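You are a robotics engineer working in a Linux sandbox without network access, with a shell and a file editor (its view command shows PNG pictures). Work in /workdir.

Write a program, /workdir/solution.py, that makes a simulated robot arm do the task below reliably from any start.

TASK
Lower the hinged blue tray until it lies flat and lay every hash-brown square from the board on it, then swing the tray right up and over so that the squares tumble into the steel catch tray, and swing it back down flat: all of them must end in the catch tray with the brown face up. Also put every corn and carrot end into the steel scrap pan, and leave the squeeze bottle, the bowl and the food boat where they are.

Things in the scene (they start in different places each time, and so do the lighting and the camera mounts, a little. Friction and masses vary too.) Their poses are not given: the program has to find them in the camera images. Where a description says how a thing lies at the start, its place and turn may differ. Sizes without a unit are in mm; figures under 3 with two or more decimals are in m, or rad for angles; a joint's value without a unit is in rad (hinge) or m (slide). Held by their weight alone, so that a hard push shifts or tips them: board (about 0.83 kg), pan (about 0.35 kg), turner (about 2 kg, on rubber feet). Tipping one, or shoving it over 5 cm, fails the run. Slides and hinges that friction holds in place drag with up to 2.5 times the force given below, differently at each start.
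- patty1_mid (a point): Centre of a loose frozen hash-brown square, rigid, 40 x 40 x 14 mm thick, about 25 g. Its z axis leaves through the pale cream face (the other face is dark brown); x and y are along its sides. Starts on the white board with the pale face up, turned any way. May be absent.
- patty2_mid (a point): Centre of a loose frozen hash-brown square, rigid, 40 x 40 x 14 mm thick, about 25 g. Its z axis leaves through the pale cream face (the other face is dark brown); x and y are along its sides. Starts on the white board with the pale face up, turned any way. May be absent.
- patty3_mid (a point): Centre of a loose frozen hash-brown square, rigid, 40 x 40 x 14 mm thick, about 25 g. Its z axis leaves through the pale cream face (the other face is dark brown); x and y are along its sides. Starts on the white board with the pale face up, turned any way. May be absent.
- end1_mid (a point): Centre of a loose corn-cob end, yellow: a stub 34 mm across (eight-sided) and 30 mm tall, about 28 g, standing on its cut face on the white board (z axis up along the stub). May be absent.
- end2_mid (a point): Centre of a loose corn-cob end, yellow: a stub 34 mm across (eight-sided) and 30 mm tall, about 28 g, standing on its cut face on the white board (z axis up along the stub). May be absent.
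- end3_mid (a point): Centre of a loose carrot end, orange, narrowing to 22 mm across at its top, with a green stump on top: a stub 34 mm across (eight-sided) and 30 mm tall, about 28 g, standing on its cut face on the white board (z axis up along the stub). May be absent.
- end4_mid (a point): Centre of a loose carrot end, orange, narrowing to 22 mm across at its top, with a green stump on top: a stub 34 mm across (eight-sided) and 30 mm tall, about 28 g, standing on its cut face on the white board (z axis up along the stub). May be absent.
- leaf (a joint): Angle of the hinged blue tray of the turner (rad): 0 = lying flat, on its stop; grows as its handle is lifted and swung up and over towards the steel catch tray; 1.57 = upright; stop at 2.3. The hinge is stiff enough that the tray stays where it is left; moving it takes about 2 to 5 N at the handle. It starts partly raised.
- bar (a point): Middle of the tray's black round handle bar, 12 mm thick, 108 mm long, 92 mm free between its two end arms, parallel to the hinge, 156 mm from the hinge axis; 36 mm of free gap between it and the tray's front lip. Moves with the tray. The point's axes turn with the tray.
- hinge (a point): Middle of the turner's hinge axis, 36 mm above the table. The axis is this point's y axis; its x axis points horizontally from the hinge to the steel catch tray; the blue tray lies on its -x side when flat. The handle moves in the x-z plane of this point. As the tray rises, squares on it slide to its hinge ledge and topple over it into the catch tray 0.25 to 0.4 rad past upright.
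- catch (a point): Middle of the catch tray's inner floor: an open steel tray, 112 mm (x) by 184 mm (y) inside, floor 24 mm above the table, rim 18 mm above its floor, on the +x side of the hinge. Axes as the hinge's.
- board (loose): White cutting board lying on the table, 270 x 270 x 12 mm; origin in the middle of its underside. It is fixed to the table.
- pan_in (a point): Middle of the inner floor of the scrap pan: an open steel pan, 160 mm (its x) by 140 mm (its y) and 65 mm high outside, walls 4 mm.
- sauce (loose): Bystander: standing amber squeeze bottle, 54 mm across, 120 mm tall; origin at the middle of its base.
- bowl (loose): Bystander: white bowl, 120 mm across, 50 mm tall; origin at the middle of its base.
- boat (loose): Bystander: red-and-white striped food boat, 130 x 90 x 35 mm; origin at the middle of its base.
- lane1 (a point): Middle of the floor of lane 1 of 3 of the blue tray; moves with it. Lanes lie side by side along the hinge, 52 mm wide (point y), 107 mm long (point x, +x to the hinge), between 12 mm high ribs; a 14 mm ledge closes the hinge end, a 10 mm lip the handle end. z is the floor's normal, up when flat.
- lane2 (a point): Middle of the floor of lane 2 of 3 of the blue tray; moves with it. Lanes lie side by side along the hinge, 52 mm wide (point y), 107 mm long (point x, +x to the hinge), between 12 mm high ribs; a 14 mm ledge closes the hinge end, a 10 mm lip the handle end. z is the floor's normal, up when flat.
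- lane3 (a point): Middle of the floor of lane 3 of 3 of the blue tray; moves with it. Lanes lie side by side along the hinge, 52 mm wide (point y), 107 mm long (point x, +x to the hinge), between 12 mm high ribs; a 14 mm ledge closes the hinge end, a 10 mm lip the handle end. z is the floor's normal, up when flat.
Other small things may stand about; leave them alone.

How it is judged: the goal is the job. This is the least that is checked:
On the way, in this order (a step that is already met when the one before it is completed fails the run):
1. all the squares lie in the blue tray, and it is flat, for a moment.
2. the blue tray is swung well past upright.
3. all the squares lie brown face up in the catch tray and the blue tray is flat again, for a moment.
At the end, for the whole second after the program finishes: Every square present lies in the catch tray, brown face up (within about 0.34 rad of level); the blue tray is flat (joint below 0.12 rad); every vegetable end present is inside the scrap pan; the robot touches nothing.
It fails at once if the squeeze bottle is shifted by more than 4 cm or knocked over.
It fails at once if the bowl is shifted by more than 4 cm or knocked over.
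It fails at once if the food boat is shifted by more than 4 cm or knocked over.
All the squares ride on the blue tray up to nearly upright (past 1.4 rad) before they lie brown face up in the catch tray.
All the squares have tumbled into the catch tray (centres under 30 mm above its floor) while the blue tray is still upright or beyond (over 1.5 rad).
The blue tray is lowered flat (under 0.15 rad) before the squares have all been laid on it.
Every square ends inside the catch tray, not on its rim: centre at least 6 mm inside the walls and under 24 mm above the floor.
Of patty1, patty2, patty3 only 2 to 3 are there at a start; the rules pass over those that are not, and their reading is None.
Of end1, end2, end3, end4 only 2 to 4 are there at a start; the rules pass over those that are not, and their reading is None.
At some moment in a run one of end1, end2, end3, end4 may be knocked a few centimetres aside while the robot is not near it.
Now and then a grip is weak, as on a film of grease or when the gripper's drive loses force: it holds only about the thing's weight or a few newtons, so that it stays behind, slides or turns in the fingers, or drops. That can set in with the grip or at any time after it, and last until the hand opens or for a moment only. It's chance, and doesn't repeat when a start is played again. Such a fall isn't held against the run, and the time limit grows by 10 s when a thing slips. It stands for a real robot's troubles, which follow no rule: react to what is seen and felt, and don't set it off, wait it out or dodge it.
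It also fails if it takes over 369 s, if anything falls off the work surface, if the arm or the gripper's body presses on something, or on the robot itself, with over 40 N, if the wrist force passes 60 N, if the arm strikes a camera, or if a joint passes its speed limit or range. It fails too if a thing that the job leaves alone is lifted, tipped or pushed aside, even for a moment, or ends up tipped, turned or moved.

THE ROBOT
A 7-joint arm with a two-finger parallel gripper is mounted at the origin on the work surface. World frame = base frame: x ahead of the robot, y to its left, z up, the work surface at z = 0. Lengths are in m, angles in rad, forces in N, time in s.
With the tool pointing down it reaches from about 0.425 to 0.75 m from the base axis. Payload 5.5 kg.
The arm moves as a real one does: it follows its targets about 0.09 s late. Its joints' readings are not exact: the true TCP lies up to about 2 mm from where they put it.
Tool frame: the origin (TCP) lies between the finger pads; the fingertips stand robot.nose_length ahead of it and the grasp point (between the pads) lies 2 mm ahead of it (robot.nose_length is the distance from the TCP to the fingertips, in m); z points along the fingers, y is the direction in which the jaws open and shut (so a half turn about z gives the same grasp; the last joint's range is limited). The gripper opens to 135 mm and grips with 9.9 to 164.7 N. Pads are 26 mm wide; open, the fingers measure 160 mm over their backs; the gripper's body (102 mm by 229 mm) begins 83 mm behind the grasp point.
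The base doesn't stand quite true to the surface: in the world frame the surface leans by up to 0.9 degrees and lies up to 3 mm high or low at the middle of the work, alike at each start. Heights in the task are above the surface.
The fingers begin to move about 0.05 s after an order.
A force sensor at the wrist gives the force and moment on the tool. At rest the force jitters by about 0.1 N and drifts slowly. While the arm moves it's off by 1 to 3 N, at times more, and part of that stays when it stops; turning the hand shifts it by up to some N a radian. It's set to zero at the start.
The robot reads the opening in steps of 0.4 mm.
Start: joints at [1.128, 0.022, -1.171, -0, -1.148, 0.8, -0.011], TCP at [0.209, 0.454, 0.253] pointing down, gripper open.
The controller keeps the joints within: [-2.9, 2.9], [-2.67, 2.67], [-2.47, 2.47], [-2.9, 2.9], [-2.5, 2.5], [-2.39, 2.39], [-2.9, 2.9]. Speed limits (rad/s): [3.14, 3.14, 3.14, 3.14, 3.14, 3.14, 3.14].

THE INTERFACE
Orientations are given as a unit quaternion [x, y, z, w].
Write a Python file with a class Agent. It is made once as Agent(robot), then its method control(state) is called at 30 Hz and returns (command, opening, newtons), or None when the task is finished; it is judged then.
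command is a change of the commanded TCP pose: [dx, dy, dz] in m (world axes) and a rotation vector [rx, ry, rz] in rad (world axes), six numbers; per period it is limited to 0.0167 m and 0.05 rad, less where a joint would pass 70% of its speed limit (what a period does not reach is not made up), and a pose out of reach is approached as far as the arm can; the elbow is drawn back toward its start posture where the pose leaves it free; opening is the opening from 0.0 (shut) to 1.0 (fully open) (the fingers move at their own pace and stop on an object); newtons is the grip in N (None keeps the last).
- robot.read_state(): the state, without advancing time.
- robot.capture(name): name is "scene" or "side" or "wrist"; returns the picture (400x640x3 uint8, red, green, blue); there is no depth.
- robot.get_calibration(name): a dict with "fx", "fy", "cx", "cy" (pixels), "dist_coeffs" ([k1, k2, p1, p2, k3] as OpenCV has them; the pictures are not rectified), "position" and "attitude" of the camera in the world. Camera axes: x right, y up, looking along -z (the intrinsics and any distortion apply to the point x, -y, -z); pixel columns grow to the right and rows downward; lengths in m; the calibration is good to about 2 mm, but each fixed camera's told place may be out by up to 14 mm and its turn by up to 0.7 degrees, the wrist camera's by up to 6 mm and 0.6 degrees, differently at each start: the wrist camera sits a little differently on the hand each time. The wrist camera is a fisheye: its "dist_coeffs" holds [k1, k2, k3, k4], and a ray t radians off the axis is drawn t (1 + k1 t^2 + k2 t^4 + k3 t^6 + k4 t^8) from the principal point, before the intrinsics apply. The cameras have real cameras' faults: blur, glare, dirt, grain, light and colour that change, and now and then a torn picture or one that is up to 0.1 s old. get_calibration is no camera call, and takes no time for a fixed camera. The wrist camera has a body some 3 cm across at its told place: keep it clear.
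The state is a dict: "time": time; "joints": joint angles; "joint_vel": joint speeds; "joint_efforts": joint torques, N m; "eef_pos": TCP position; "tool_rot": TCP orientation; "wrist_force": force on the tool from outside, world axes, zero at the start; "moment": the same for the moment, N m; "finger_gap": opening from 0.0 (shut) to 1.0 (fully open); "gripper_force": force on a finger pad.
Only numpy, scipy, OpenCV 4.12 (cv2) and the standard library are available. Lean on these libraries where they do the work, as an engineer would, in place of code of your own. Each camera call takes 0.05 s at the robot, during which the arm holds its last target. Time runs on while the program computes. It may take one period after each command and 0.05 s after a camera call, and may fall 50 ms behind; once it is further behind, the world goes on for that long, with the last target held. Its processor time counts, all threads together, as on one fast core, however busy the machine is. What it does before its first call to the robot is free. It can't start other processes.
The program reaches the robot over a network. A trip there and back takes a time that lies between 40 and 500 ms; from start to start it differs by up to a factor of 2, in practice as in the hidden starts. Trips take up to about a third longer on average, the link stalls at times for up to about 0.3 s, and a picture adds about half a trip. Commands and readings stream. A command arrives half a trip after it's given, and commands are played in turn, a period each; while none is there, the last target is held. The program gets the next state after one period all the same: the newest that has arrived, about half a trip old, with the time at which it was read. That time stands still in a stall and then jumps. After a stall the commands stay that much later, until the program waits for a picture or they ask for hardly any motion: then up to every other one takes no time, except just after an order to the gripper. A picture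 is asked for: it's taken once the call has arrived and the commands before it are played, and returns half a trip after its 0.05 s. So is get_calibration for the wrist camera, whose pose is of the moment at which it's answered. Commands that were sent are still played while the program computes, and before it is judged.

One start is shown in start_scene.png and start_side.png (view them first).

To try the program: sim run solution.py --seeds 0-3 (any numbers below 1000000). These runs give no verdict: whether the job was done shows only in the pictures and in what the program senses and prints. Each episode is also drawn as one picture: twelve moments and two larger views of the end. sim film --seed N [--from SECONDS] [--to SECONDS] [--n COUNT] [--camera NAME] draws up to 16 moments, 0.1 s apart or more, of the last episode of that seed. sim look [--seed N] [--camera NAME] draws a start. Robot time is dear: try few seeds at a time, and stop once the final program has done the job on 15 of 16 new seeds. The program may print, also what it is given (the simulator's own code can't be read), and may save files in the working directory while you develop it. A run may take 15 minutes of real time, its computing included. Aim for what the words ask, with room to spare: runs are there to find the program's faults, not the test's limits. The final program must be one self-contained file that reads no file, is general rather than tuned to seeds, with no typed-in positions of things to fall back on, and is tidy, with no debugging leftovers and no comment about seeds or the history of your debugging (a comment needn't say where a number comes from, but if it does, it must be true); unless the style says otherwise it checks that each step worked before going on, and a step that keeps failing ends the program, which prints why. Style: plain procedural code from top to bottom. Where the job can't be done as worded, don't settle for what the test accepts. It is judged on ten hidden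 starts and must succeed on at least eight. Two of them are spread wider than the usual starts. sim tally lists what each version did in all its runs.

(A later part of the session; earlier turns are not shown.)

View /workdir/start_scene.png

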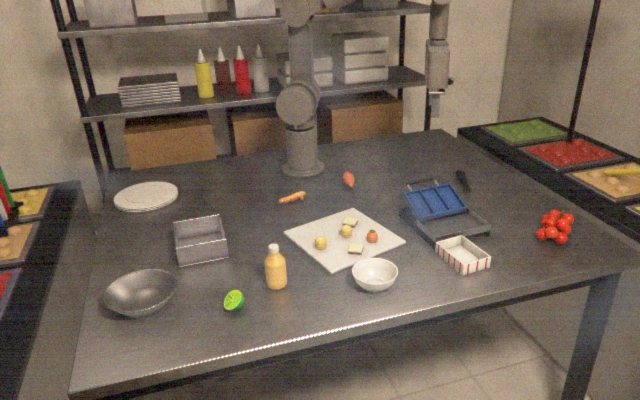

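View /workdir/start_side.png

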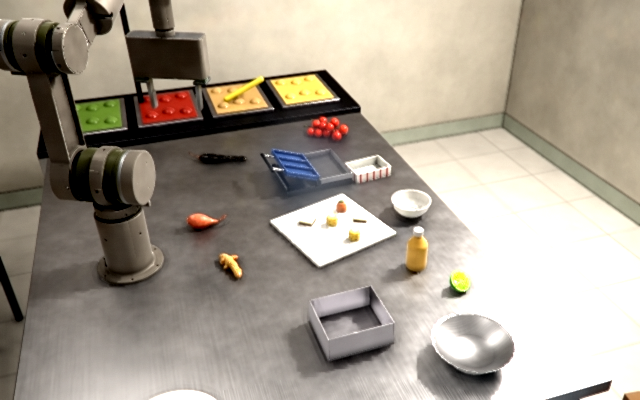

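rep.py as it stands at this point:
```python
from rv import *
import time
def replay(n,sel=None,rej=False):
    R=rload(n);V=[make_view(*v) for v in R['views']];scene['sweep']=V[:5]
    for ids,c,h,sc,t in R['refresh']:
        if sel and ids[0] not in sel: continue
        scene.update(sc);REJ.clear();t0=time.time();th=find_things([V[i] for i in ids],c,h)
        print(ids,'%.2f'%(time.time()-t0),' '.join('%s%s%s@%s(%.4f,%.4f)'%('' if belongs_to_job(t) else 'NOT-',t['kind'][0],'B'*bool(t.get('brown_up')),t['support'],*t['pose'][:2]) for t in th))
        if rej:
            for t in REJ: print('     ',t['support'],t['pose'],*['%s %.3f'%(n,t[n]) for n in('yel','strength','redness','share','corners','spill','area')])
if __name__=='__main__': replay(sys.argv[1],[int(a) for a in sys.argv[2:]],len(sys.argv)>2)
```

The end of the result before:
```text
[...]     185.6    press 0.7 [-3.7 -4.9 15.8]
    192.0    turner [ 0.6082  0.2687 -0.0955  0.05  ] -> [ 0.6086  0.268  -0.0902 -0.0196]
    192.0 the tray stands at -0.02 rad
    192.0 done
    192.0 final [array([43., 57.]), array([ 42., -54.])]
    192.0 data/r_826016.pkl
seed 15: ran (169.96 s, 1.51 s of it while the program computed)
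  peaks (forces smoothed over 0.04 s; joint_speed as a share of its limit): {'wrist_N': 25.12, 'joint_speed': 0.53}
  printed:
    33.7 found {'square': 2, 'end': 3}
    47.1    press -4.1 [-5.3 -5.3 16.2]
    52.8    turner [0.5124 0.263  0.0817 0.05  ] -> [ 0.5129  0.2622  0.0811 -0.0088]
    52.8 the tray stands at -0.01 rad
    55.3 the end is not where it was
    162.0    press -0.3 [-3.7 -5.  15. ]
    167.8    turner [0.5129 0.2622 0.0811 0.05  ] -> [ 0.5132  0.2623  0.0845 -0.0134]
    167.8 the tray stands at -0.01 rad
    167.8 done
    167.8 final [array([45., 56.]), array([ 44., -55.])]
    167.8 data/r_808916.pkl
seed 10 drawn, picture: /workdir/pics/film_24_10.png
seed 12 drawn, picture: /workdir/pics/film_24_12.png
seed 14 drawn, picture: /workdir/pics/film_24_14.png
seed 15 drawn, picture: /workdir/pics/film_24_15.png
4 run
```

```bash
cd /workdir; cat > ends.py <<'E'
import sys,cv2,numpy as np,glob,os
o=[]
for s in sys.argv[1:]:
    f=max(glob.glob(f'pics/film_*_{s}.png'),key=os.path.getmtime);im=cv2.imread(f)[675+100:,600+100:]
    o.append(cv2.putText(cv2.resize(im,None,fx=1.5,fy=1.5,interpolation=cv2.INTER_CUBIC),s,(5,25),0,.9,(0,255,0),2))
o+=[o[0]*0]*(len(o)%2)
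cv2.imwrite('m.png',np.vstack([np.hstack(o[i:i+2]) for i in range(0,len(o),2)]))
E
python3 ends.py 10 12 14 15; python3 rep.py 812897 | sed 's/@board//g' | head -14; cat solution.py
```

View /workdir/m.png

```text
[7] 0.27 e@table(0.6931,-0.1830) NOT-e@table(0.2616,-0.1326) e(0.4238,-0.1218) e(0.4033,-0.1841) NOT-s@table(0.7943,-0.3855) s(0.5536,-0.0669) s(0.5318,-0.1367) s(0.5484,-0.2347)
[8] 0.12 e@table(0.6929,-0.1824) e(0.4245,-0.1221) e(0.4035,-0.1836) s(0.5316,-0.1364) s(0.5533,-0.0666) s(0.5482,-0.2343)
[9] 0.24 e@table(0.6932,-0.1820) NOT-e@table(0.6977,-0.2454) NOT-e@table(0.2621,-0.1369) e(0.4242,-0.1221) e(0.4027,-0.1832) s(0.5538,-0.0664) s(0.5319,-0.1362) s(0.5481,-0.2343)
[7, 8, 9] 0.35 e@table(0.6932,-0.1825) NOT-e@table(0.6981,-0.2447) NOT-e@table(0.2613,-0.1319) e(0.4242,-0.1219) e(0.4032,-0.1837) NOT-s@table(0.7943,-0.3855) s(0.5535,-0.0666) s(0.5318,-0.1365) s(0.5482,-0.2345) NOT-sB@table(0.2482,-0.0909)
[14] 0.04 e(0.4251,-0.1223) e(0.4057,-0.1848) s(0.5495,-0.2349)
[15] 0.02 e(0.4055,-0.1825) s(0.5330,-0.1358)
[16] 0.06 e@table(0.6923,-0.1830)
[17] 0.02 s(0.5315,-0.1362) s(0.5480,-0.2342)
[18] 0.03 s@tray(0.3985,0.2513)
[19] 0.02 s(0.5314,-0.1368) s(0.5533,-0.0673)
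[20] 0.04 s@tray(0.3984,0.2509) s@tray(0.4023,0.3625)
[21] 0.01 s(0.5317,-0.1362)
[22] 0.05 s@tray(0.3985,0.2512) s@tray(0.3996,0.3061) s@tray(0.4023,0.3633)
[23, 24] 0.04 e@pan(0.3934,-0.4121) e@pan(0.4088,-0.4659) e@pan(0.4465,-0.4130)
"""Turn the hash-brown squares over with the hinged tray and bin the vegetable ends.

Everything is found with the wrist camera. Positions are in the table frame (the world
frame with the base's lean taken out, z = 0 on the surface), in metres and radians.
A turner pose is (hinge x, hinge y, yaw, leaf angle); a board or pan pose is (x, y, yaw).
Routines that move the robot are generators that yield one command per period.
"""
import itertools

import cv2
import numpy as np
from scipy import ndimage
from scipy.optimize import least_squares
from scipy.spatial.transform import Rotation

cv2.setNumThreads(1)

# The things.
BOARD_SIDE, BOARD_TOP = 0.270, 0.012
PAN_RIM, PAN_TOP, PAN_FLOOR = (0.156, 0.136), 0.065, 0.004
SQUARE_SIDE, SQUARE_THICK = 0.040, 0.014
END_WIDTH, END_HEIGHT = 0.034, 0.030
BOTTLE_RADIUS, CAP_RADIUS, BOTTLE_TOP = 0.027, 0.018, 0.120
BOWL_RADIUS, BOWL_TOP = 0.060, 0.050
BOAT_RIM, BOAT_TOP = (0.130, 0.090), 0.035

# The turner, in the axes of its hinge.
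HINGE_HEIGHT = 0.036
BAR, BAR_THICK, BAR_LENGTH = np.array([-0.156, 0.0, 0.0]), 0.012, 0.108
TRAY_LENGTH, TRAY_WIDTH, TRAY_FLOOR = 0.114, 0.172, 0.004
LIP, RIB, LEDGE = 0.010, 0.012, 0.014
LANES = (-0.056, 0.0, 0.056)
CATCH_X, CATCH_WIDTH, CATCH_FLOOR = (0.004, 0.116), 0.184, 0.024

# The robot, and how its base stands to the surface.
PERIOD = 1 / 30
FULL_OPENING, FINGER_THICK, PAD_WIDTH, NOSE = 0.135, 0.0125, 0.026, 0.014
BODY_HALF, BODY_RISE = (0.051, 0.115), 0.081
TABLE_ROT = Rotation.from_rotvec([0.0045, -0.0085, 0.0]).as_matrix()
TABLE_ORIGIN = np.array([0.0, 0.0, -0.0033])

# How the work is done.
SWEEP = ((0.7, 0.55, -1.0), (0.3, 0.62, 0.0), (-0.2, 0.66, 0.0),   # bearing, reach, wrist twist
         (-0.8, 0.66, 0.0), (-0.5, 0.52, 1.2))
SWEEP_HEIGHT = 0.25
FOOD_GRIP, BAR_GRIP, LOOSE_GRIP, PRESS_GRIP = 16.0, 20.0, 40.0, 12.0
BAR_OPENING, LOOSE_OPENING = 0.032, 0.016
BAR_DEPTH = 0.003   # the TCP holds this far below the bar's middle
LEAF_FLAT, LEAF_LOW, LEAF_STEEP, LEAF_OVER = 0.04, 0.05, 0.85, 2.18
PAN_SPOTS = ((-0.02, -0.022), (0.02, 0.022), (-0.02, 0.022), (0.02, -0.022))
LEAN = 0.3   # of the hand, where its body must keep clear of the bottle
BOARD_REGION = 0.25   # searched each way from the board's middle
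NEAREST = 0.32   # nothing closer to the base than this is reached for
TRIES = 5

# Part of the wrist picture that the open hand covers.
HAND_OUTLINE = [(0, 330), (120, 232), (205, 232), (235, 205), (268, 205), (268, 248), (372, 248),
                (372, 205), (405, 205), (440, 232), (520, 228), (640, 330), (640, 400), (0, 400)]
CLEAR = cv2.circle(np.zeros((400, 640), np.float32), (320, 200), 270, 1.0, -1)
cv2.fillPoly(CLEAR, [np.array(HAND_OUTLINE)], 0.0)

# Stretches the highlights, where the camera squeezes colours together.
TONE = np.arange(256, dtype=np.float32) + 6
TONE[200:] = 206 - 55 * np.log(1 - np.arange(56) / 59)

camera = {}  # intrinsics and mount of the wrist camera
arm = {}     # the robot, its latest state and what it has been told
scene = {}   # what has been found


class GiveUp(Exception):
    """A step cannot be done."""


# ---------------------------------------------------------------- geometry

def turn_z(angle):
    c, s = np.cos(angle), np.sin(angle)
    return np.array([[c, -s, 0], [s, c, 0], [0, 0, 1]])


def hand_rotation(yaw, lean):
    """The tool pointing down, its body leaning towards its own +x side."""
    return Rotation.from_euler("ZYX", (yaw, lean, np.pi))


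def wrap(angle, period=2 * np.pi):
    return (angle + period / 2) % period - period / 2


def distance(a, b):
    """Horizontal distance between points (or poses)."""
    return np.linalg.norm(np.asarray(a)[..., :2] - np.asarray(b)[..., :2], axis=-1)


def in_frame(pose, points):
    """Horizontal coordinates of points in the axes of a pose (x, y, yaw)."""
    return (np.asarray(points)[..., :2] - pose[:2]) @ turn_z(pose[2])[:2, :2]


def outside_by(local, half):
    """Distance of points from a centred rectangle; negative inside."""
    over = np.abs(local) - half
    return np.linalg.norm(np.maximum(over, 0), axis=-1) + np.minimum(over.max(-1), 0)


def on_table(pose, points):
    return np.asarray(points) @ turn_z(pose[2]).T + (pose[0], pose[1], 0)


def on_tray(turner, points):
    c, s = np.cos(turner[3]), np.sin(turner[3])
    swung = np.asarray(points) @ np.array([[c, 0, -s], [0, 1, 0], [s, 0, c]])
    return on_table(turner, swung + (0, 0, HINGE_HEIGHT))


def rim(xs, ys, heights):
    """Four top edges of a rectangle, anticlockwise from the +x side, each at its own height."""
    corners = [(xs[1], ys[0]), (xs[1], ys[1]), (xs[0], ys[1]), (xs[0], ys[0])]
    return np.array([[(*corners[i], z), (*corners[(i + 1) % 4], z)] for i, z in enumerate(heights)])


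def rectangle_points(pose, xs, ys):
    return on_table(pose, np.vstack([np.linspace(a, b, 24) for a, b in rim(xs, ys, [0] * 4)]))


def circle_points(centre, radius):
    angles = np.arange(0, 2 * np.pi, 0.006 / radius)
    return (centre[0], centre[1], 0) + radius * np.c_[np.cos(angles), np.sin(angles), 0 * angles]


def square_rim(side, height):
    return rim((-side / 2, side / 2), (-side / 2, side / 2), [height] * 4)


FOOTPRINT = rectangle_points((0, 0, 0), (-1, 1), (-1, 1))

# Outline models. "depth" is given where the side faces have the body's colour in the channel.
BOARD = {"rim": square_rim(BOARD_SIDE, BOARD_TOP), "place": on_table, "channel": "light", "contrast": 0.04}
TRAY = {"rim": rim((-TRAY_LENGTH, 0), (-TRAY_WIDTH / 2, TRAY_WIDTH / 2), TRAY_FLOOR + np.array([LEDGE, RIB, LIP, RIB])),
        "place": on_tray, "channel": "blue", "contrast": 0.03}


def square_model(level, contrast):
    return {"rim": square_rim(SQUARE_SIDE, level + SQUARE_THICK),
            "place": on_table, "channel": "warm", "contrast": contrast}


# ---------------------------------------------------------------- pictures

def tool_pose(state):
    return ((state["eef_pos"] - TABLE_ORIGIN) @ TABLE_ROT,
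            TABLE_ROT.T @ Rotation.from_quat(state["tool_rot"]).as_matrix())


def set_camera(told, state):
    tool = Rotation.from_quat(state["tool_rot"]).as_matrix()
    camera["K"] = np.array([[told["fx"], 0, told["cx"]], [0, told["fy"], told["cy"]], [0, 0, 1]])
    camera["D"] = np.array(told["dist_coeffs"], float)
    camera["told"] = ((told["position"] - state["eef_pos"]) @ tool,
                      tool.T @ Rotation.from_quat(told["attitude"]).as_matrix() @ np.diag([1, -1, -1]))
    camera["mount"] = camera["told"]


def make_view(picture, state):
    """The tool's pose and the picture's brightness and white-balanced colour channels."""
    rgb = cv2.GaussianBlur(cv2.LUT(np.ascontiguousarray(picture), TONE), (0, 0), 0.7)
    middle = rgb[20:230:4, 140:500:4].reshape(-1, 3)
    level = middle.mean(1, keepdims=True)
    unclipped = level[:, 0] <= max(220, np.percentile(level, 25))
    balance = np.median((middle / level)[unclipped], 0)
    red, green, blue = (channel / float(gain) for channel, gain in zip(cv2.split(rgb), balance))
    log_r, log_g, log_b = np.log(red), np.log(green), np.log(blue)
    pos, rot = tool_pose(state)
    yellow, redness = (log_r + log_g) / 2 - log_b, log_r - log_g
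    warm = yellow + 0.8 * np.maximum(np.abs(redness) - 0.04, 0) * (yellow > -0.1)
    return {"pos": pos, "rot": rot, "light": (log_r + log_g + log_b) / 3,
            "yellow": yellow, "red": redness, "warm": warm,
            "blue": (blue - (red + green) / 2) / float(np.median(level))}


def eye(view):
    return view["pos"] + view["rot"] @ camera["mount"][0]


def project(view, points, mount=None):
    pos, rot = mount or camera["mount"]
    local = ((points - view["pos"]) @ view["rot"] - pos) @ rot
    flat = local[..., :2] / np.maximum(local[..., 2:], 1e-3)
    return cv2.fisheye.distortPoints(flat.reshape(1, -1, 2), camera["K"], camera["D"]).reshape(flat.shape)


def sample(image, pixels):
    grid = np.asarray(pixels, np.float32).reshape(len(pixels), -1, 2)
    return cv2.remap(image, grid, None, cv2.INTER_LINEAR).reshape(pixels.shape[:-1])


def level_grid(centre, half, height, step):
    """Level grid of points round a centre; its sides are multiples of four cells."""
    axes = [c + step * (np.arange(-n, n) + 0.5) for c, n in zip(centre, 2 * np.ceil(np.divide(half, 2 * step)))]
    x, y = np.meshgrid(*axes, indexing="ij")
    return np.stack([x, y, np.full_like(x, height)], -1)


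def redraw(views, grid, channel):
    """Each view redrawn on a level grid, with weights that fall with slant and are 0 where hidden."""
    coarse = cv2.resize(grid, None, fx=0.25, fy=0.25)
    for view in views:
        pixels = cv2.resize(project(view, coarse).astype(np.float32), grid.shape[1::-1])
        ray = coarse - eye(view)
        steep = cv2.resize((ray[..., 2] ** 2 / np.sum(ray ** 2, -1)).astype(np.float32), grid.shape[1::-1])
        seen = cv2.erode((sample(CLEAR, pixels) > 0.99).astype(np.uint8), None)
        yield sample(view[channel], pixels), seen * steep ** 2


def fuse(views, grid, channel):
    images, weights = zip(*redraw(views, grid, channel))
    return np.sum(np.multiply(images, weights), 0) / (np.sum(weights, 0) + 0.005)


# ---------------------------------------------------------------- outline fitting

def outline_points(view, model, pose):
    """Points of the model that lie on its silhouette in this view, and the edges' directions."""
    origin, *axes = model["place"](pose, np.vstack([np.zeros(3), np.eye(3)]))
    viewer = (axes - origin) @ (eye(view) - origin)
    points, directions = [], []
    for start, stop in model["rim"]:
        along = stop - start
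        side_shows = (viewer - start) @ (along[1], -along[0], 0) > 0
        if side_shows == (viewer[2] > start[2]):
            if "depth" not in model:
                continue
            start = start - (0, 0, model["depth"])
        parts = np.linspace(0.12, 0.88, 16 if np.linalg.norm(along) > 0.1 else 7)[:, None]
        points.extend(start + parts * along)
        directions.extend([along] * len(parts))
    return np.array(points), np.array(directions)


def find_edges(views, model, pose, reach):
    """For each view, the picture edges within reach (pixels) of the model's silhouette."""
    edges = []
    offsets = np.arange(-reach - 1, reach + 1.1, 0.5)
    centres = offsets[2:-2]
    for view in views:
        points, directions = outline_points(view, model, pose)
        if not len(points):
            continue
        pixels = project(view, model["place"](pose, points))
        along = project(view, model["place"](pose, points + 0.01 * directions)) - pixels
        along /= np.linalg.norm(along, axis=1, keepdims=True) + 1e-9
        normal = along[:, ::-1] * (1, -1)
        middle = project(view, model["place"](pose, model["rim"].mean((0, 1))[None]))
        normal *= np.sign(np.sum(normal * (pixels - middle), 1, keepdims=True))
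        lines = pixels[:, None] + offsets[:, None] * normal[:, None]
        profile = sum(sample(view[model["channel"]], lines + k * along[:, None]) for k in (-1, 0, 1)) / 3
        fall = profile[:, :-4] - profile[:, 4:]
        peak = (fall * np.exp(-0.5 * (centres / reach) ** 2)).argmax(1)
        inner = np.clip(peak, 1, len(centres) - 2)
        before, top, after = (fall[np.arange(len(peak)), inner + k] for k in (-1, 0, 1))
        shift = np.clip(0.25 * (before - after) / np.minimum(before - 2 * top + after, -1e-6), -0.5, 0.5)
        seen = sample(CLEAR, lines).min(1) > 0.99
        good = seen & (peak == inner) & (top > model["contrast"])
        edges.append({"view": view, "seen": seen.sum(), "points": points[good], "normal": normal[good],
                      "pixels": (pixels + (centres[inner] + shift)[:, None] * normal)[good]})
    return edges


def edge_errors(edges, model, pose, mount=None):
    errors = [np.sum((project(e["view"], model["place"](pose, e["points"]), mount) - e["pixels"]) * e["normal"], 1)
              for e in edges if len(e["points"])]
    return np.concatenate(errors) if errors else np.zeros(0)


def fit_outline(views, model, guess, spread, reaches):
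    """Pose that lays the model's outline on picture edges, and the share of the outline that does."""
    guess = pose = np.array(guess, float)
    for reach in reaches:
        edges = find_edges(views, model, pose, reach)
        if sum(len(e["points"]) for e in edges) < 10:
            return guess, 0.0
        pose = least_squares(lambda p: np.r_[edge_errors(edges, model, p), (p - guess) / spread],
                             pose, loss="soft_l1", f_scale=reach / 6, x_scale=spread, max_nfev=6).x
    return pose, np.sum(np.abs(edge_errors(edges, model, pose)) < 1.2) / sum(e["seen"] for e in edges)


def calibrate(views, bodies):
    """Refine the camera's mount together with the poses of (model, pose) bodies; returns the poses."""
    def unpack(x):
        mount = camera["told"][0] + x[:3], camera["told"][1] @ cv2.Rodrigues(x[3:6])[0]
        return mount, x[6:6 + len(bodies)], np.split(x[6 + len(bodies):], cuts)

    def errors(x):
        mount, halos, poses = unpack(x)
        misfits = [edge_errors(e, model, pose, mount) + halo
                   for e, (model, _), pose, halo in zip(edges, bodies, poses, halos)]
        return np.concatenate(misfits + [(x - guess) / spread])

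    cuts = np.cumsum([len(pose) for _, pose in bodies])[:-1]
    guess = np.concatenate([np.zeros(6 + len(bodies))] + [pose for _, pose in bodies])
    spread = np.concatenate([[0.005] * 3, [0.01] * 3, [1.0] * len(bodies)]
                            + [(0.02, 0.02, 0.2, 0.2)[:len(pose)] for _, pose in bodies])
    x = guess
    for reach in (7, 4, 2.5):
        edges = [find_edges(views, model, pose, reach) for (model, _), pose in zip(bodies, unpack(x)[2])]
        x = least_squares(errors, x, loss="soft_l1", f_scale=reach / 8, x_scale=spread, max_nfev=8).x
< truncated lines 322-858 >
...rner, pan = (scene[name][:2] for name in ("board", "turner", "pan"))
    places = [board, turner, pan, (board + pan) / 2, (board + turner) / 2]
    for place in [last_seen[:2]] + sorted(places, key=lambda place: distance(place, last_seen)):
        if not missing():
            return
        refresh((yield from look_twice(place, 0.17)), place, 0.2)
    for kind in missing():
        print(f"one {kind} is nowhere to be seen; going on without it")
        scene["count"][kind] = len(known(kind))
        scene["lost"] = kind


# ---------------------------------------------------------------- picking and placing

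def outline_of(thing):
    if thing["kind"] == "square":
        return rectangle_points(thing["pose"], *[(-SQUARE_SIDE / 2, SQUARE_SIDE / 2)] * 2)
    return circle_points(thing["pose"], END_WIDTH / 2 + 0.002)


def obstacles_round(thing):
    """Outline points of whatever the fingers could land on when they reach for this thing."""
    turner = scene["turner"]
    points = [outline_of(other) for other in scene["things"] if other is not thing] + [scene["bystanders"]]
    points.append(rectangle_points(scene["pan"], *[(-side / 2 - 0.006, side / 2 + 0.006) for side in PAN_RIM]))
    if thing["support"] == "tray":
        points.append(rectangle_points(turner, (0.003 - TRAY_LENGTH, -0.004), (-TRAY_WIDTH / 2, TRAY_WIDTH / 2)))
    elif thing["support"] == "catch":
        points.append(rectangle_points(turner, CATCH_X, (-CATCH_WIDTH / 2, CATCH_WIDTH / 2)))
    else:
        points.append(rectangle_points(turner, (-TRAY_LENGTH - 0.004, CATCH_X[1] + 0.008), (-0.102, 0.102)))
        points.append(rectangle_points(turner, (BAR[0] - BAR_THICK / 2, -TRAY_LENGTH), (-BAR_LENGTH / 2, BAR_LENGTH / 2)))
    return np.vstack(points)


def fingertip_height(thing, fingers):
    """How low fingers with this footprint may go; None if that is too high to get hold of the thing."""
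    level = thing["level"]
    if thing["support"] == "table" and past_board(fingers).min() < 0.003:
        sticks_up = thing["kind"] == "end" or past_board(outline_of(thing)).min() < -0.004
        return BOARD_TOP + 0.002 if sticks_up else None
    if thing["support"] == "tray":
        sideways = in_frame(scene["turner"], fingers)[:, 1]
        if min(np.abs(sideways - lane).max() for lane in LANES) > 0.024:
            return level + RIB + 0.002
    return level + (0.0035 if thing["kind"] == "square" else 0.006)


def plan_grasp(thing):
    """The grasp with most room round the hand; off centre or leaning only if it must be."""
    pose, obstacles = thing["pose"], obstacles_round(thing)
    obstacles = obstacles[distance(obstacles, pose) < 0.08]
    square = thing["kind"] == "square"
    yaws = usable_yaws(pose, pose[2], np.pi / 2 if square else np.pi / 12)
    asides = np.array([0, -1, 1]) * (0.013 if square else 0.008)
    leans = (0.0, -LEAN, LEAN) if distance(pose, scene["bottle"]) < 0.12 else (0.0,)
    grasps = []
    for yaw, aside, opening in itertools.product(yaws, asides, (0.058, 0.048)):
        hand = np.array([*on_table((*pose[:2], yaw), (aside, 0, 0))[:2], yaw])
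        half = np.array([PAD_WIDTH / 2, opening / 2 + FINGER_THICK])
        fingers = on_table(hand, FOOTPRINT * (*half, 0))
        tips = fingertip_height(thing, fingers)
        if tips is None:
            continue
        finger_room = outside_by(in_frame(hand, obstacles), half).min(initial=1.0)
        penalty = tips + 0.0015 * abs(yaw - arm["yaw"]) + (3 if square else 0.8) * abs(aside) - 0.4 * opening
        if thing["support"] == "board":
            penalty += 0.3 * max(past_board(fingers).max(), 0)
        for lean in leans:
            body = in_frame(hand, scene["bottle"]) - (BODY_RISE * np.sin(lean), 0)
            room = min(finger_room, outside_by(body, BODY_HALF) - CAP_RADIUS - 0.006)
            if room > 0.0015:
                grasps.append({"hand": hand, "lean": lean, "aside": aside, "opening": opening, "room": room,
                               "tips": tips + PAD_WIDTH / 2 * np.sin(abs(lean)) * 0.8,
                               "score": min(room, 0.014) - penalty - 0.025 * abs(lean)})
    return max(grasps, key=lambda grasp: grasp["score"], default=None)


def dropped():
    return gap() < 0.008


def pick(thing, yaw):
    """Look at a thing from close above and lift it; returns it as last seen, or None."""
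    place = thing["pose"][:2]
    refresh([(yield from look_down_on(place, 0.1, yaw - middle_yaw(place)))], place, 0.11)
    nearby = [other for other in known(thing["kind"]) if distance(other["pose"], place) < 0.03]
    if not nearby:
        print(f"the {thing['kind']} is not where it was")
        return None
    thing = min(nearby, key=lambda other: distance(other["pose"], place))
    grasp = plan_grasp(thing)
    if not grasp:
        print(f"no room to grasp the {thing['kind']}")
        return None
    x, y, yaw = grasp["hand"]
    height = clear_height((x, y), (x, y))
    arm["opening"] = grasp["opening"]
    yield from travel((x, y, height), yaw, grasp["lean"])
    yield from open_to(grasp["opening"])
    if not (yield from descend((x, y, grasp["tips"] + NOSE))):
        print(f"something is in the way of the {thing['kind']}")
    else:
        width = yield from close_hand(FOOD_GRIP)
        low, high = (0.036, 0.044) if thing["kind"] == "square" else (0.02, 0.046)
        if low < width < high:
            forget(thing)
            yield from move_to_height(arm["pos"][2] + 0.015)
            return dict(thing, hang=grasp["tips"] + NOSE - thing["level"], aside=grasp["aside"])
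        print(f"the grasp of the {thing['kind']} is {width * 1000:.0f} mm wide")
        yield from open_to(grasp["opening"])
    yield from move_to_height(height)
    return None


def carry_and_release(over, yaw, height, opening):
    """Carry what is held to a place and let go of it at a TCP height; False if it fell on the way."""
    arrived = yield from travel((*over[:2], clear_height(over, over)), yaw, arm["lean"], dropped)
    if arrived and not dropped():
        yield from descend((*over[:2], height))
    else:
        yield from settle()
    held = arrived and not dropped()
    yield from open_to(opening)
    yield from move_to_height(max(arm["pos"][2], clear_height(arm["pos"], arm["pos"])))
    return held


def bin_end(end):
    """Let an end go inside the pan, just above those already there."""
    inside = [other for other in known("end") if other["support"] == "pan"]
    spot = on_table(scene["pan"], (*PAN_SPOTS[len(inside) % len(PAN_SPOTS)], 0))
    yaw = usable_yaws(spot, scene["pan"][2] + np.pi / 2, np.pi)[0]
    if (yield from carry_and_release(spot, yaw, PAN_FLOOR + END_HEIGHT + 0.012 + end["hang"], 0.047)):
        scene["things"].append(dict(end, pose=spot, support="pan", level=PAN_FLOOR))
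    else:
        print("an end fell from the hand")


def lies_in_lane(thing):
    x, y = in_frame(scene["turner"], thing["pose"])
    askew = abs(wrap(thing["pose"][2] - scene["turner"][2], np.pi / 2))
    half_width = SQUARE_SIDE / 2 * (np.cos(askew) + np.sin(askew))
    return -0.094 < x < -0.021 and np.abs(y - np.array(LANES)).min() + half_width < 0.028


def lay_square(square):
    """Set a square down in a free lane, with the jaws along the lane, and look how it lies.

    One that is held off centre goes back to the board instead, to be taken afresh.
    """
    turner = scene["turner"]
    if square["aside"]:
        spots = on_table(scene["board"], level_grid((0, 0), (0.06, 0.06), BOARD_TOP, 0.03).reshape(-1, 3))
    else:
        spots = on_tray(turner, [(-0.054, lane, TRAY_FLOOR) for lane in LANES])
    others = [other["pose"] for other in scene["things"]] + [scene["bottle"]]
    spot = max(spots, key=lambda place: min(0.09, distance(others, place).min()))
    yaw = usable_yaws(spot, turner[2] + np.pi / 2, np.pi)[0]
    if not (yield from carry_and_release(spot, yaw, spot[2] + square["hang"] + 0.0015, 0.052)):
        print("a square fell from the hand")
    place = arm["pos"]
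    refresh([(yield from look_down_on(place, 0.1, arm["yaw"] - middle_yaw(place)))], place, 0.14)


def out_of_place(thing):
    if thing["kind"] == "end":
        return thing["support"] != "pan"
    return not lies_in_lane(thing) and not (thing["support"] == "catch" and thing["brown_up"])


def urgency(choice):
    """Ends before squares, roomy grasps before tight ones, near before far."""
    thing, grasp = choice
    return thing["kind"] == "square", -min(grasp["room"], 0.01), distance(thing["pose"], arm["pos"])


def take_stock():
    """Count the ends in the pan and look the board over again."""
    scene["things"] = [thing for thing in scene["things"] if thing["support"] != "pan"]
    refresh((yield from look_twice(scene["pan"], 0.14)), scene["pan"], 0.09)
    refresh((yield from look_twice(scene["board"], 0.16)), scene["board"], BOARD_REGION)
    yield from search(scene["pan"])


def clear_board():
    """Ends into the pan and squares into the lanes, until a fresh look shows none left."""
    failures, checked = 0, False
    while failures < 2 * TRIES:
        waiting = [thing for thing in scene["things"] if out_of_place(thing)]
        if not waiting:
            if checked:
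                return
            yield from take_stock()
            checked = True
            continue
        reachable = [(thing, grasp) for thing in waiting if (grasp := plan_grasp(thing))]
        if not reachable:
            refresh((yield from look_twice(waiting[0]["pose"], 0.12)), waiting[0]["pose"], 0.12)
            failures += 3
            continue
        thing, grasp = min(reachable, key=urgency)
        held = yield from pick(thing, grasp["hand"][2])
        if held:
            yield from (bin_end if held["kind"] == "end" else lay_square)(held)
        yield from search(arm["pos"])
        failures += sum(out_of_place(other) for other in scene["things"]) >= len(waiting)
    raise GiveUp("things are still lying about that could not be moved")


# ---------------------------------------------------------------- the hinged tray

def look_at_turner(leaf):
    """Measure the turner's pose and leaf angle again, expecting about this angle; returns the views."""
    old = scene["turner"]
    if leaf < 0.3:
        views = yield from look_twice(on_table(old, (-0.02, 0, 0)), 0.16)
    else:
        views = []
        for x in (0.12, -0.14):
            twist = np.copysign(1.3, arm["yaw"] - middle_yaw(old))
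            views.append((yield from look_down_on(on_table(old, (x, 0, 0)), SWEEP_HEIGHT, twist)))
    guesses = [np.r_[old[:3], angle] for angle in np.arange(0, 2.35, 0.1)]
    guesses.sort(key=lambda pose: -tray_contrast(views, pose, np.zeros((1, 1, 3)))[0])
    fits = [fit_outline(views, TRAY if pose[3] < 1 else dict(TRAY, depth=0.016), pose, (0.003, 0.003, 0.02, 0.2), (8, 4, 3))
            for pose in guesses[:4] + [np.r_[old[:3], leaf]]]
    pose, share = max(fits, key=lambda fit: fit[1])
    if share < 0.4:
        raise GiveUp("the blue tray is no longer to be seen")
    scene["turner"] = pose
    return views


def bar_hold(leaf):
    return on_tray(np.r_[scene["turner"][:3], leaf], BAR) - (0, 0, BAR_DEPTH)


def lead_bar(target):
    """Lead the bar round the hinge to a leaf angle; False if it gets away or binds.

    Near flat the bar is carried by the pads' friction. From LEAF_STEEP on the jaws push it
    with a little slack, because a clamped bar rolls along the pads and binds against the hinge.
    """
    start, width = scene["turner"][3], BAR_THICK
    if min(start, target) >= LEAF_STEEP:
        arm["opening"], arm["grip"], width = LOOSE_OPENING, LOOSE_GRIP, LOOSE_OPENING
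        yield from hold(0.3)
    elif arm["opening"] > 0:
        yield from close_hand(BAR_GRIP)

    def in_hand():
        return 0.008 < gap() < width + 0.008 and np.linalg.norm(force() - arm["rest_force"]) < 40

    for part in eased(0.6 + abs(target - start) / 0.35):
        if not in_hand():
            yield from settle()
            return False
        scene["turner"][3] = start + part * (target - start)
        yield command(bar_hold(scene["turner"][3]), arm["yaw"])
    scene["turner"][3] = target
    yield from hold(0.7 if target == LEAF_OVER else 0.0)
    yield from settle()
    return in_hand()


def press_flat():
    """Edge the bar down, lightly held, until the tray's stop is felt."""
    arm["grip"] = PRESS_GRIP
    while arm["pos"][2] > NOSE + 0.006 and force()[2] - arm["rest_force"][2] < 15:
        yield command(arm["pos"] - (0, 0, 0.0025 * PERIOD), arm["yaw"])


def swing(over):
    """Take the bar, swing the tray over if asked and lay it flat; returns views of the result."""
    for _ in range(TRIES):
        leaf = scene["turner"][3]
        hold_at = bar_hold(leaf)
        yaw = usable_yaws(hold_at, scene["turner"][2] + np.pi / 2, np.pi)[0]
        arm["opening"] = BAR_OPENING
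        yield from travel((*hold_at[:2], clear_height(hold_at, hold_at)), yaw)
        yield from open_to(BAR_OPENING)
        stops = [LEAF_STEEP] * bool(over and leaf < LEAF_STEEP) + [LEAF_OVER] * over
        stops += [LEAF_STEEP] * bool(over or leaf > LEAF_STEEP) + [LEAF_LOW]
        if (yield from descend(hold_at)):
            arm["rest_force"] = force()
            if abs((yield from close_hand(BAR_GRIP)) - BAR_THICK) < 0.004:
                while stops and (yield from lead_bar(stops[0])):
                    stops.pop(0)
        over = LEAF_OVER in stops
        if stops:
            print("the bar is not in the hand")
        else:
            yield from press_flat()
        yield from open_to(BAR_OPENING)
        yield from move_to_height(arm["pos"][2] + 0.05)
        views = yield from look_at_turner(scene["turner"][3])
        print(f"the tray stands at {scene['turner'][3]:.2f} rad")
        if not over and scene["turner"][3] < LEAF_FLAT:
            return views
    raise GiveUp("the tray will not follow its bar")


# ---------------------------------------------------------------- the job

def job():
    yield from survey()
    yield from swing(over=False)
    for _ in range(3):
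        yield from clear_board()
        views = yield from swing(over=True)
        scene["things"] = known("end")
        refresh(views, scene["turner"], 0.16)
        yield from search(scene["turner"])
        if all(square["support"] == "catch" and square["brown_up"] for square in known("square")):
            break
        print("not every square lies brown side up in the catch tray")
    else:
        raise GiveUp("the squares will not turn over")
    if "lost" in scene:
        raise GiveUp(f"one {scene['lost']} is not accounted for")


def run():
    try:
        yield from job()
        print("done")
    except GiveUp as reason:
        print("giving up:", reason)


class Agent:
    def __init__(self, robot):
        arm["robot"] = robot
        self.steps = run()

    def control(self, state):
        arm["state"] = state
        return next(self.steps, None)
```

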